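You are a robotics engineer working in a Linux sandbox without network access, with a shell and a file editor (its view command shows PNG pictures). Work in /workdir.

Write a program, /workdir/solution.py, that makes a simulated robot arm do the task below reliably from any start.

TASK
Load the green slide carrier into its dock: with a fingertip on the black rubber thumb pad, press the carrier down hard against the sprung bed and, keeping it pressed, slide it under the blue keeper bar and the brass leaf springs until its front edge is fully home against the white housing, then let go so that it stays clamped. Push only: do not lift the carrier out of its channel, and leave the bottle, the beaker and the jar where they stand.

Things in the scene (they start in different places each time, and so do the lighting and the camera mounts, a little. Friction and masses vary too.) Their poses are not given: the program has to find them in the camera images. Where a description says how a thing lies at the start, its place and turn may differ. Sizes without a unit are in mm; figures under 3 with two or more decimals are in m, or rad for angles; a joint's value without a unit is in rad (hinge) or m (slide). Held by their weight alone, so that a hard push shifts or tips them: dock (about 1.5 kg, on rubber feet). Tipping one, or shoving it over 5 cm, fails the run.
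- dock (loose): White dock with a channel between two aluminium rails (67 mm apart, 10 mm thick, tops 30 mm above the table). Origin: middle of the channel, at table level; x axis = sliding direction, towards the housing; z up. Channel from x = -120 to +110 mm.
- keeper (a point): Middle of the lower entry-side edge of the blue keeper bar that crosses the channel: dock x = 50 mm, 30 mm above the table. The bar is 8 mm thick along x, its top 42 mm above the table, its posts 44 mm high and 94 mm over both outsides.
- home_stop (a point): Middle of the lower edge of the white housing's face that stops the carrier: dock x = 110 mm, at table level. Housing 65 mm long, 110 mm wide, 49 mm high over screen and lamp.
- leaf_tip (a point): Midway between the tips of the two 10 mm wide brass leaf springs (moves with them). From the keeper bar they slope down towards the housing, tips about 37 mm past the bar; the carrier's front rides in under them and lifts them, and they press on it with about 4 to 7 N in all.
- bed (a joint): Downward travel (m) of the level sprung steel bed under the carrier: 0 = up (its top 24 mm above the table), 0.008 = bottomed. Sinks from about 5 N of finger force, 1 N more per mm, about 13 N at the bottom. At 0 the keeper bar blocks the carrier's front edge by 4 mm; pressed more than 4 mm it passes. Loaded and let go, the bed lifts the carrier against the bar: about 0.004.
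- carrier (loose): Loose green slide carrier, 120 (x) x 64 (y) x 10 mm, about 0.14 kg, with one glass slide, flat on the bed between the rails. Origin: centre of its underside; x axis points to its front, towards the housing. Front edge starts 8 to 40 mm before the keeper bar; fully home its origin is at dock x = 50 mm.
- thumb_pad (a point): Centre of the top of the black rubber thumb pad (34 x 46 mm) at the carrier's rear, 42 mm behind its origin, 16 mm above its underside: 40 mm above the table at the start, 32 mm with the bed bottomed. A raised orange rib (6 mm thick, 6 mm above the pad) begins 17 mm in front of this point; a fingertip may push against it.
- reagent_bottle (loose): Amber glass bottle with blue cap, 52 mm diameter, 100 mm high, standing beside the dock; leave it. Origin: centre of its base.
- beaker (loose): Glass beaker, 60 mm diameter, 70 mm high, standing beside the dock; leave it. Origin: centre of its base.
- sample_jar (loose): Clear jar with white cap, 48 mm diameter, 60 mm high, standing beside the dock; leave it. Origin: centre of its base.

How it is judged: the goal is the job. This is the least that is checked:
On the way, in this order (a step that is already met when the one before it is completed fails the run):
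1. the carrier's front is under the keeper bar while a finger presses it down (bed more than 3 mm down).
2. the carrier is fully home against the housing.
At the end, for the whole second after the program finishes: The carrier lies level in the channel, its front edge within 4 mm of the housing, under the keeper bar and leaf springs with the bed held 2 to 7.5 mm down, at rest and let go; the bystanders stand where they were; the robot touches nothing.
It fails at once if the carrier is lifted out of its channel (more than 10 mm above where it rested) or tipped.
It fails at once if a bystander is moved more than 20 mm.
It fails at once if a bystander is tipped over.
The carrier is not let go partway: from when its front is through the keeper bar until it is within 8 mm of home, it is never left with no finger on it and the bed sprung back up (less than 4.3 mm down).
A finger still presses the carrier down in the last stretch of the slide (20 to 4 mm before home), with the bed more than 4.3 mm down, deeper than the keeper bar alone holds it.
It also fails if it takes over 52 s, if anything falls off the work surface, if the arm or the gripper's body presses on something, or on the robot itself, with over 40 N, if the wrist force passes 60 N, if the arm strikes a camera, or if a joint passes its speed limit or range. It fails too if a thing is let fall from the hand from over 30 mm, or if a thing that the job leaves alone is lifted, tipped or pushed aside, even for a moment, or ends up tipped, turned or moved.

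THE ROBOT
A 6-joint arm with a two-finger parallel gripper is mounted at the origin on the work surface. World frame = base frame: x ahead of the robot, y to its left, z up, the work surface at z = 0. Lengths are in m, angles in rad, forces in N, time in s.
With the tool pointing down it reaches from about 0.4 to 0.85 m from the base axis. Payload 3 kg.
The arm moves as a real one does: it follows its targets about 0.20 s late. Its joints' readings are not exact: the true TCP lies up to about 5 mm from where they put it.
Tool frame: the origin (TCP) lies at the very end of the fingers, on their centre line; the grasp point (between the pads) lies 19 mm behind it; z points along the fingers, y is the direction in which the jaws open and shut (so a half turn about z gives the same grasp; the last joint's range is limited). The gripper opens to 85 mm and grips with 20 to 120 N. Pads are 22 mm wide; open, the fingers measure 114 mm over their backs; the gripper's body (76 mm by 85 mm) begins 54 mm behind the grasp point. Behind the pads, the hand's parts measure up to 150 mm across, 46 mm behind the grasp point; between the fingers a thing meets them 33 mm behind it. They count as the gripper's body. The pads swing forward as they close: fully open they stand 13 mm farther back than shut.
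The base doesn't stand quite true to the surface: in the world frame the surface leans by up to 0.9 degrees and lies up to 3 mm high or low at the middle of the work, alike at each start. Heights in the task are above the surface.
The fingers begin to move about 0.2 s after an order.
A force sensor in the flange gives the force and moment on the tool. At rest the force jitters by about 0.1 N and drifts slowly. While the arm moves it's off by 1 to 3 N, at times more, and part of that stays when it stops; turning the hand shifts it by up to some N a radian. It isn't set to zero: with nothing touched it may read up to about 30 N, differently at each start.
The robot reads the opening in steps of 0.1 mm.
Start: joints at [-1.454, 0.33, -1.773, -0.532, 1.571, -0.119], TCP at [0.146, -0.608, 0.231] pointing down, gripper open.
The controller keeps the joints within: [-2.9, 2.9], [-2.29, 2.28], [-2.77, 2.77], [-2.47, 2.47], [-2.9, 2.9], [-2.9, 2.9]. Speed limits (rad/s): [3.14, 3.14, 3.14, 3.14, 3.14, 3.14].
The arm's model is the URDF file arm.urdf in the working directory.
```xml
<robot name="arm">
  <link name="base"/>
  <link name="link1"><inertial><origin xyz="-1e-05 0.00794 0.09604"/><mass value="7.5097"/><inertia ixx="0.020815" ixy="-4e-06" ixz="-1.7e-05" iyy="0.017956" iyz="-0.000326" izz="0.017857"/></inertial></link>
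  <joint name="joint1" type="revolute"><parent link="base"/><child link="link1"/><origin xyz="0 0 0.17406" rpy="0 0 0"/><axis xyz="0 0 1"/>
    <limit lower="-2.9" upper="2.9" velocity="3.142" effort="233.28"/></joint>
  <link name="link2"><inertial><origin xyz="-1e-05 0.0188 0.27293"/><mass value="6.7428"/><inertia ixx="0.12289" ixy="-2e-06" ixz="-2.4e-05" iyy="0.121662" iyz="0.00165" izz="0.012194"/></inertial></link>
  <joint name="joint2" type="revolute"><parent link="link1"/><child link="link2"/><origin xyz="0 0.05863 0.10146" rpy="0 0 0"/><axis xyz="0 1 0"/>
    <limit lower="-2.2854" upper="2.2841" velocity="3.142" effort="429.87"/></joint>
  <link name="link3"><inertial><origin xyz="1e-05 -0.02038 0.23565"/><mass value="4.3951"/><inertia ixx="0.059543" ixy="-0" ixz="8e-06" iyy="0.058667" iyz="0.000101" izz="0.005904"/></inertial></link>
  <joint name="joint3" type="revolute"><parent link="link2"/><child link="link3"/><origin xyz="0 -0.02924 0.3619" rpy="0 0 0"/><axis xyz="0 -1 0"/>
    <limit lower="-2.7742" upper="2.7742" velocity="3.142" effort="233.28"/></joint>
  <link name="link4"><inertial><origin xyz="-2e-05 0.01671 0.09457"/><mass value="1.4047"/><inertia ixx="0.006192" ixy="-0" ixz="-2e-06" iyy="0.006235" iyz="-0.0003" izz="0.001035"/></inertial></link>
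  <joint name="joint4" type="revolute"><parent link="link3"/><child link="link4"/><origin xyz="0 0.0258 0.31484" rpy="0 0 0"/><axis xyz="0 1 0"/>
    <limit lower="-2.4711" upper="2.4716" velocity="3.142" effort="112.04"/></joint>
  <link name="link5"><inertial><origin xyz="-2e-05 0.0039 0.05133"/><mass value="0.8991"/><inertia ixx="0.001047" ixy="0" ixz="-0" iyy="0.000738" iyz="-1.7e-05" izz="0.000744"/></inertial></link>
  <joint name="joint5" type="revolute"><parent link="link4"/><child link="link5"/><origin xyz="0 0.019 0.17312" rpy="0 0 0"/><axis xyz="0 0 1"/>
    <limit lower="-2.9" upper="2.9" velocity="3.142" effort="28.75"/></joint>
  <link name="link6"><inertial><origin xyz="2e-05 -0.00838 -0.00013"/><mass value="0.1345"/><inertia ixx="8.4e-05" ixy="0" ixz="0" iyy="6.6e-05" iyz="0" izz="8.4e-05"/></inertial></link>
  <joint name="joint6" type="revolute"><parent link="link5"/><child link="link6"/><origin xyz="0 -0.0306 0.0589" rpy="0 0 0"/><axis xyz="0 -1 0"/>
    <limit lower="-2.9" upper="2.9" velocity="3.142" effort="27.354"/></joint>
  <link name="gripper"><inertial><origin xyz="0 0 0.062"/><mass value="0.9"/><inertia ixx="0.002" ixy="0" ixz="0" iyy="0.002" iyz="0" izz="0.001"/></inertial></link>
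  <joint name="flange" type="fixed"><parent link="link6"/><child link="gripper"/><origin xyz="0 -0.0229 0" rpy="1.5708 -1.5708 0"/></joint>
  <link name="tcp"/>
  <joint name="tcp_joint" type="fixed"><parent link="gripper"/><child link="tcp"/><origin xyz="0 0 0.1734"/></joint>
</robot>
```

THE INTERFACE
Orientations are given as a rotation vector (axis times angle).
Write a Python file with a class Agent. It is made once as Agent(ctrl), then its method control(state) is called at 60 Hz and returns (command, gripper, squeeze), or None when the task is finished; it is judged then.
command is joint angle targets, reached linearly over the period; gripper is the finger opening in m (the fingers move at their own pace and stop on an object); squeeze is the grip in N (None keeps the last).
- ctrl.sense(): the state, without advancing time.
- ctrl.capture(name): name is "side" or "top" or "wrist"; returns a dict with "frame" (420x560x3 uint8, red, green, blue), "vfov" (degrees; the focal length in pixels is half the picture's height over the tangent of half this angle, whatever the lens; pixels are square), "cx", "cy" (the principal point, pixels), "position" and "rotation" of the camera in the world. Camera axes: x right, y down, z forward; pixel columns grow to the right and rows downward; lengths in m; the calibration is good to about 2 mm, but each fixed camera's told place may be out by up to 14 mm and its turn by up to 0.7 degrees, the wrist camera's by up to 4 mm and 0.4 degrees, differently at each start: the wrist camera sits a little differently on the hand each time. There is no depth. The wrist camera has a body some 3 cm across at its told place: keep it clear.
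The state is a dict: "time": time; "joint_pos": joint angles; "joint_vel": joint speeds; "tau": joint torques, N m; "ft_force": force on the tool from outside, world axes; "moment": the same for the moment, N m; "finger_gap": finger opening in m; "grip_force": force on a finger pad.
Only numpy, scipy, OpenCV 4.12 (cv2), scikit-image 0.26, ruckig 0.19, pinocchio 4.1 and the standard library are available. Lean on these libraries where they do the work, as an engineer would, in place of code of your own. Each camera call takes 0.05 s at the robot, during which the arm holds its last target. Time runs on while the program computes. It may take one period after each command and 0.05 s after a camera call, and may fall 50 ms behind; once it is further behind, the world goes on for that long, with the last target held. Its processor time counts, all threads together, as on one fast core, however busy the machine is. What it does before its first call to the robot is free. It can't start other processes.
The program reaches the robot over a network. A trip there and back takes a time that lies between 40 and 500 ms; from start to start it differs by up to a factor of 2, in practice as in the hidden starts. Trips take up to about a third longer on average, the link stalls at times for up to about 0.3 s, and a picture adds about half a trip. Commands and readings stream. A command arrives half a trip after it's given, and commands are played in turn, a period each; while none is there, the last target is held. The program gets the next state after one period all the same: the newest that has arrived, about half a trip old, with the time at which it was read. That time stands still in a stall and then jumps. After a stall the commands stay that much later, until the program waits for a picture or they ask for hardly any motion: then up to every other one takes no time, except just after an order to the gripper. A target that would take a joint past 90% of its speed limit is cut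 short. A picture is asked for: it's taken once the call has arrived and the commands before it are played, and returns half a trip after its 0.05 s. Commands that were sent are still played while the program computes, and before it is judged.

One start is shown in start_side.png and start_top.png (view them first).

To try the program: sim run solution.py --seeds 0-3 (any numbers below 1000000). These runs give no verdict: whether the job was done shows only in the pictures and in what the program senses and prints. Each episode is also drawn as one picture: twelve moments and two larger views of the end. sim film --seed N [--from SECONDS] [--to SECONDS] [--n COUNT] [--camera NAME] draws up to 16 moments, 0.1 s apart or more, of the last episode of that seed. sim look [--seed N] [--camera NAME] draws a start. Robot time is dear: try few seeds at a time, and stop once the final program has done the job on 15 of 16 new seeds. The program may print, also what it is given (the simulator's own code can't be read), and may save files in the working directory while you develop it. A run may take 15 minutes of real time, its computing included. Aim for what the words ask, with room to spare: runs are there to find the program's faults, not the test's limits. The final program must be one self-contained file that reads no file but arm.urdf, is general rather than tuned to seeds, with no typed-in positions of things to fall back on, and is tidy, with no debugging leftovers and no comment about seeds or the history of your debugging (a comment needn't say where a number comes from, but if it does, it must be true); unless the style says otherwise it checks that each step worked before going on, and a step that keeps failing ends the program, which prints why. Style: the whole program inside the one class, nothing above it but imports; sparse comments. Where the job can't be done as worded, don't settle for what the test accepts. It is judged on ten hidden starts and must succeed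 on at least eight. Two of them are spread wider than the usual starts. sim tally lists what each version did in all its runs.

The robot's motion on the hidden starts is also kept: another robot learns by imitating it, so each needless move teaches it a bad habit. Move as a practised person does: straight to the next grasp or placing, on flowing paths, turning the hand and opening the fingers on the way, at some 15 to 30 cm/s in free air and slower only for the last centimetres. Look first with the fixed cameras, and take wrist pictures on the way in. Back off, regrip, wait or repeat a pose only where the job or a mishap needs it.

View /workdir/start_side.png

View /workdir/start_top.png

```bash
cd /workdir; ls -la; cat arm.urdf | head -50; sim --help; nproc; python -V
```

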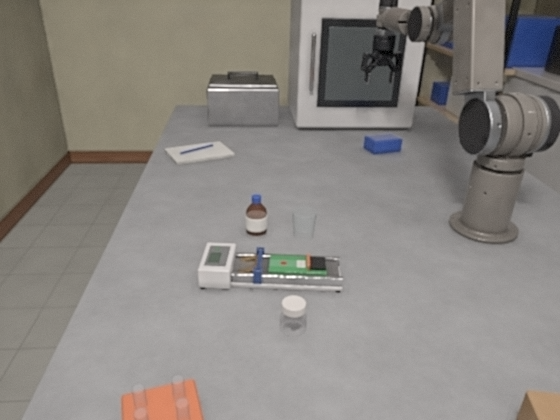

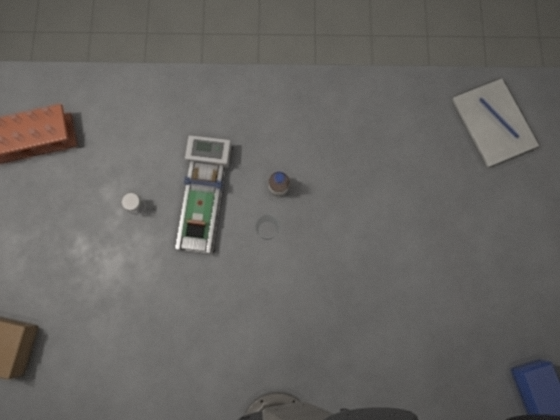

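```text
total 544
drwxr-xr-x  3 agent agent   4096 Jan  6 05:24 .
drwxr-xr-x 23 root  root    4096 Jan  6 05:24 ..
-rw-r--r--  1 agent agent   3056 Jan  1  1970 arm.urdf
drwxr-xr-x  2 agent agent   4096 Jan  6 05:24 pics
-rw-r--r--  1 agent agent 279453 Jan  1  1970 start_side.png
-rw-r--r--  1 agent agent 257083 Jan  1  1970 start_top.png
<robot name="arm">
  <link name="base"/>
  <link name="link1"><inertial><origin xyz="-1e-05 0.00794 0.09604"/><mass value="7.5097"/><inertia ixx="0.020815" ixy="-4e-06" ixz="-1.7e-05" iyy="0.017956" iyz="-0.000326" izz="0.017857"/></inertial></link>
  <joint name="joint1" type="revolute"><parent link="base"/><child link="link1"/><origin xyz="0 0 0.17406" rpy="0 0 0"/><axis xyz="0 0 1"/>
    <limit lower="-2.9" upper="2.9" velocity="3.142" effort="233.28"/></joint>
  <link name="link2"><inertial><origin xyz="-1e-05 0.0188 0.27293"/><mass value="6.7428"/><inertia ixx="0.12289" ixy="-2e-06" ixz="-2.4e-05" iyy="0.121662" iyz="0.00165" izz="0.012194"/></inertial></link>
  <joint name="joint2" type="revolute"><parent link="link1"/><child link="link2"/><origin xyz="0 0.05863 0.10146" rpy="0 0 0"/><axis xyz="0 1 0"/>
    <limit lower="-2.2854" upper="2.2841" velocity="3.142" effort="429.87"/></joint>
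  <link name="link3"><inertial><origin xyz="1e-05 -0.02038 0.23565"/><mass value="4.3951"/><inertia ixx="0.059543" ixy="-0" ixz="8e-06" iyy="0.058667" iyz="0.000101" izz="0.005904"/></inertial></link>
  <joint name="joint3" type="revolute"><parent link="link2"/><child link="link3"/><origin xyz="0 -0.02924 0.3619" rpy="0 0 0"/><axis xyz="0 -1 0"/>
    <limit lower="-2.7742" upper="2.7742" velocity="3.142" effort="233.28"/></joint>
  <link name="link4"><inertial><origin xyz="-2e-05 0.01671 0.09457"/><mass value="1.4047"/><inertia ixx="0.006192" ixy="-0" ixz="-2e-06" iyy="0.006235" iyz="-0.0003" izz="0.001035"/></inertial></link>
  <joint name="joint4" type="revolute"><parent link="link3"/><child link="link4"/><origin xyz="0 0.0258 0.31484" rpy="0 0 0"/><axis xyz="0 1 0"/>
    <limit lower="-2.4711" upper="2.4716" velocity="3.142" effort="112.04"/></joint>
  <link name="link5"><inertial><origin xyz="-2e-05 0.0039 0.05133"/><mass value="0.8991"/><inertia ixx="0.001047" ixy="0" ixz="-0" iyy="0.000738" iyz="-1.7e-05" izz="0.000744"/></inertial></link>
  <joint name="joint5" type="revolute"><parent link="link4"/><child link="link5"/><origin xyz="0 0.019 0.17312" rpy="0 0 0"/><axis xyz="0 0 1"/>
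    <limit lower="-2.9" upper="2.9" velocity="3.142" effort="28.75"/></joint>
  <link name="link6"><inertial><origin xyz="2e-05 -0.00838 -0.00013"/><mass value="0.1345"/><inertia ixx="8.4e-05" ixy="0" ixz="0" iyy="6.6e-05" iyz="0" izz="8.4e-05"/></inertial></link>
  <joint name="joint6" type="revolute"><parent link="link5"/><child link="link6"/><origin xyz="0 -0.0306 0.0589" rpy="0 0 0"/><axis xyz="0 -1 0"/>
    <limit lower="-2.9" upper="2.9" velocity="3.142" effort="27.354"/></joint>
  <link name="gripper"><inertial><origin xyz="0 0 0.062"/><mass value="0.9"/><inertia ixx="0.002" ixy="0" ixz="0" iyy="0.002" iyz="0" izz="0.001"/></inertial></link>
  <joint name="flange" type="fixed"><parent link="link6"/><child link="gripper"/><origin xyz="0 -0.0229 0" rpy="1.5708 -1.5708 0"/></joint>
  <link name="tcp"/>
  <joint name="tcp_joint" type="fixed"><parent link="gripper"/><child link="tcp"/><origin xyz="0 0 0.1734"/></joint>
</robot>usage: sim [-h] {run,look,film,tally} ...

positional arguments:
  {run,look,film,tally}

options:
  -h, --help            show this help message and exit
4
Python 3.13.15
```

```bash
cd /workdir; sim run --help; sim look --help; sim film --help; sim tally --help; ls pics; sim look --seed 1 --camera wrist; for s in 1 2 3 4 5 6; do sim look --seed $s --camera top; done; ls pics
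```

```text
usage: sim run [-h] [--seeds SEEDS] [--film] program

positional arguments:
  program

options:
  -h, --help     show this help message and exit
  --seeds SEEDS
  --film
usage: sim look [-h] [--seed SEED] [--camera CAMERA]

options:
  -h, --help       show this help message and exit
  --seed SEED
  --camera CAMERA
usage: sim film [-h] [--seed SEED] [--from START] [--to STOP] [--n N]
                [--camera CAMERA]

options:
  -h, --help       show this help message and exit
  --seed SEED
  --from START
  --to STOP
  --n N
  --camera CAMERA
usage: sim tally [-h] [program]

positional arguments:
  program

options:
  -h, --help  show this help message and exit
picture: /workdir/pics/look_1.png
picture: /workdir/pics/look_2.png
picture: /workdir/pics/look_3.png
picture: /workdir/pics/look_4.png
picture: /workdir/pics/look_5.png
picture: /workdir/pics/look_6.png
picture: /workdir/pics/look_7.png
look_1.png
look_2.png
look_3.png
look_4.png
look_5.png
look_6.png
look_7.png
```

```bash
cd /workdir; python -c "
import cv2,numpy as np
im=[cv2.imread(f'pics/look_{i}.png') for i in range(1,8)]
print([i.shape for i in im])
cv2.imwrite('m.png',np.vstack([np.hstack(im[1:4]),np.hstack(im[4:7])]))"
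```

View /workdir/m.png

View /workdir/pics/look_1.png

```text
[(420, 560, 3), (420, 560, 3), (420, 560, 3), (420, 560, 3), (420, 560, 3), (420, 560, 3), (420, 560, 3)]
```

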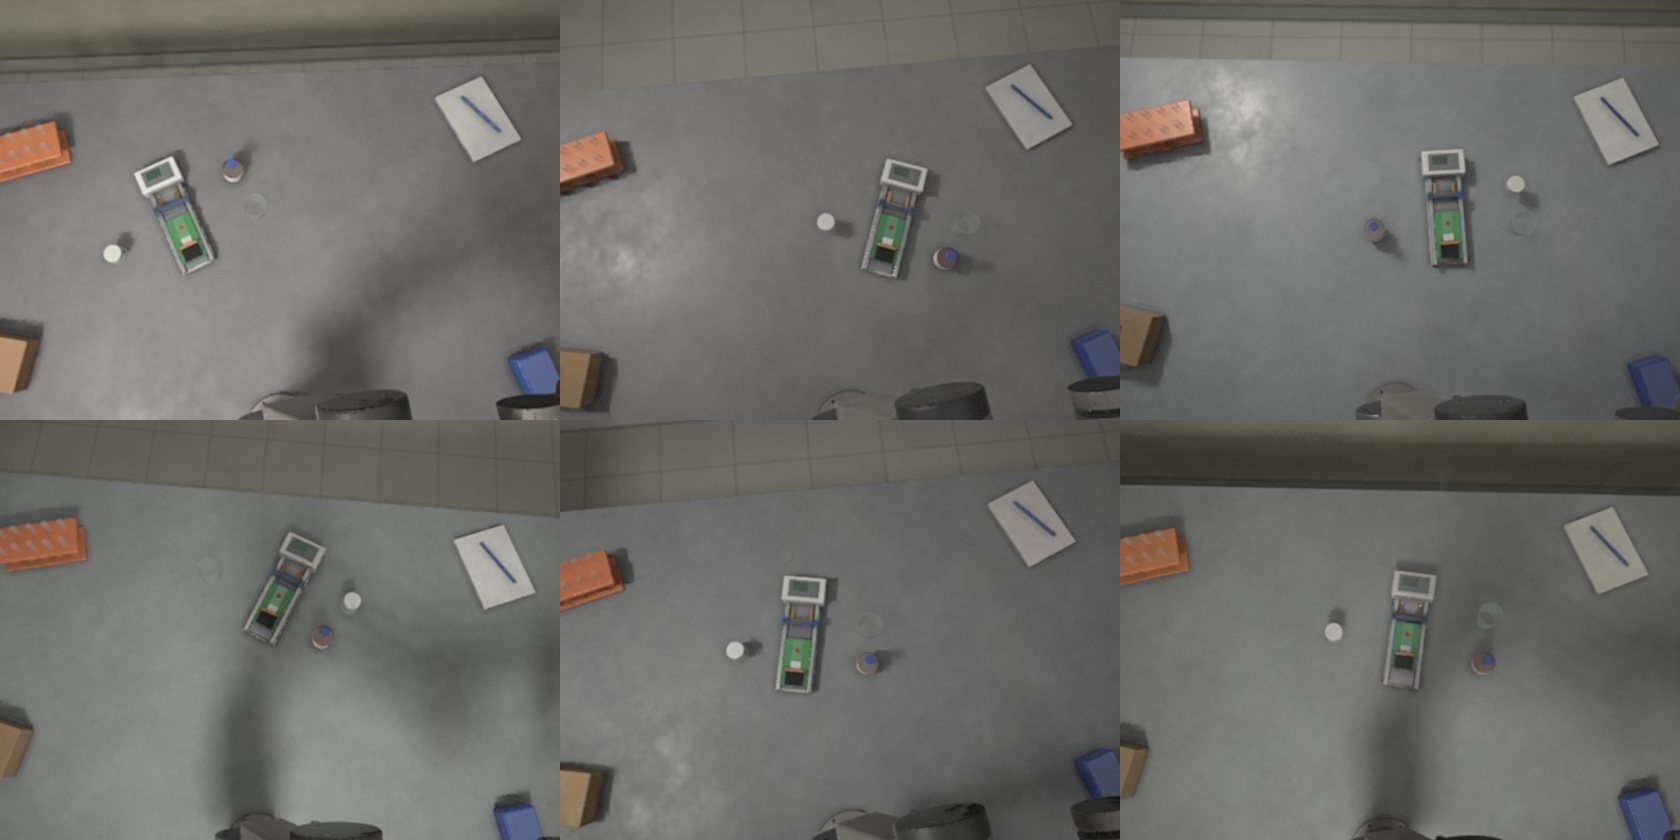

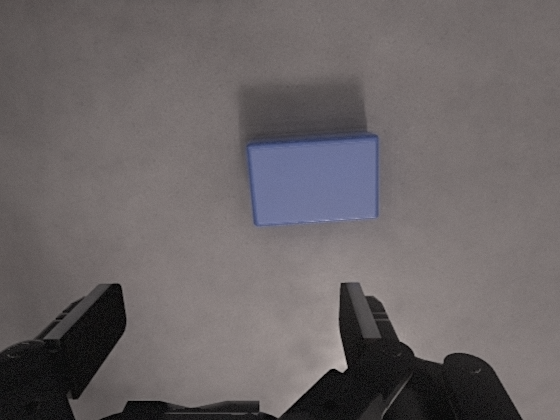

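```bash
cd /workdir; mkdir -p dev; cat > dev/probe.py <<'E'
import numpy as np, pickle, time, pinocchio as pin
class Agent:
    def __init__(s, ctrl):
        s.c=ctrl; s.n=0
        m=pin.buildModelFromUrdf('arm.urdf'); d=m.createData()
        st=ctrl.sense(); print(st); s.q=np.array(st['joint_pos'])
        pin.framesForwardKinematics(m,d,s.q); T=d.oMf[m.getFrameId('tcp')]; print(T)
        out={}
        for n in ['top','side','wrist']:
            c=ctrl.capture(n); out[n]=c; print(n,{k:v for k,v in c.items() if k!='frame'}, ctrl.sense()['time'])
        from scipy.spatial.transform import Rotation as R
        print('cam in tcp',T.rotation.T@(np.array(c['position'])-T.translation)); r=np.array(c['rotation']); print(T.rotation.T@(R.from_rotvec(r).as_matrix() if r.size==3 else r))
        s.out=out
    def control(s,st):
        s.n+=1
        if s.n%8==0: print(s.n,st['time'],st['finger_gap'],st['grip_force'],st['ft_force'])
        if s.n==100:
            s.out['w2']=s.c.capture('wrist'); pickle.dump(s.out,open('dev/probe.pkl','wb')); return None
        return s.q,0.0,40
E
sim run dev/probe.py --seeds 1
```

```text
seed 1: ran (3.44 s)
  peaks (forces smoothed over 0.04 s; joint_speed as a share of its limit): {'wrist_N': 0.09, 'joint_speed': 0.0}
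  printed:
    {'time': 0.0, 'joint_pos': array([-1.45384709,  0.33038556, -1.77328212, -0.5316731 ,  1.57080153,
           -0.11899882]), 'joint_vel': array([-3.63030531e-04,  7.71421425e-05, -2.94479571e-04,  2.90062448e-04,
            1.17206339e-03,  1.05238600e-03]), 'tau': array([-3.31590980e-01, -4.90762086e+01,  2.31011311e+01, -5.66168613e+00,
            1.49526020e-02,  2.00449012e-02]), 'ft_force': array([ 0.95591286, -7.7132444 , -3.28895108]), 'moment': array([ 0.01887974, -0.00508707,  0.02499274]), 'grip_force': 0.0, 'finger_gap': 0.08536}
      R =
        0.233761    -0.972294  -0.00013108
       -0.972293    -0.233761   0.00119153
     -0.00118916 -0.000151085    -0.999999
      p =  0.146068 -0.607445  0.230728
    
    top {'vfov': 49.16188144367038, 'cx': 271.1865680298747, 'cy': 206.78119501473446, 'position': array([ 0.2597396 , -0.00497208,  1.18773112]), 'rotation': array([-2.04296226,  2.13065095, -0.21783556])} 0.1
    side {'vfov': 48.451078252618174, 'cx': 280.9577541803115, 'cy': 217.9905546663304, 'position': array([0.64600603, 1.03053202, 0.57167037]), 'rotation': array([-0.17382539, -2.63007207,  1.6250585 ])} 0.2167
    wrist {'vfov': 59.53371057444265, 'cx': 287.03078614117106, 'cy': 212.20899198416572, 'position': array([ 0.14562656, -0.68659025,  0.37302477]), 'rotation': array([ 0.36116532, -3.04897994, -0.47034628])} 0.35
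    cam in tcp [ 0.07668021  0.0189088  -0.14239074]
    [[-1.93195342e-04 -9.53883203e-01 -3.00177943e-01]
     [ 9.99999954e-01 -1.14137318e-04 -2.80905593e-04]
     [ 2.33689622e-04 -3.00177983e-01  9.53883181e-01]]
    8 0.4667 0.08536 0.0 [ 0.95508235 -7.45073688 -3.03721828]
    16 0.5917 0.08536 0.0 [ 0.78356497 -7.80121808 -3.25222969]
    24 0.725 0.06864 0.0 [ 0.97402216 -7.79759683 -3.79336893]
    32 0.8667 0.047850000000000004 0.0 [ 1.0494881  -7.69175622 -3.22103501]
    40 1.0 0.02684 0.0 [ 0.91263236 -7.66588256 -3.01597165]
    48 1.125 0.00715 0.0 [ 1.14276243 -7.54368639 -3.43406982]
    56 1.2583 0.0 0.0 [ 0.92206169 -7.38014922 -3.34775201]
    64 1.3917 0.0 0.0 [ 1.08322419 -8.05743895 -3.24704692]
    72 1.525 0.0 0.0 [ 1.10617983 -7.67576129 -3.27998214]
    80 1.6583 0.0 0.0 [ 1.22347429 -7.76574849 -3.57711895]
    88 1.7917 0.0 0.0 [ 0.73402998 -7.56073089 -3.2075499 ]
    96 1.925 0.0 0.0 [ 0.83102268 -7.86011604 -3.22829295]
seed 1 drawn, picture: /workdir/pics/film_1_1.png
1 run
```

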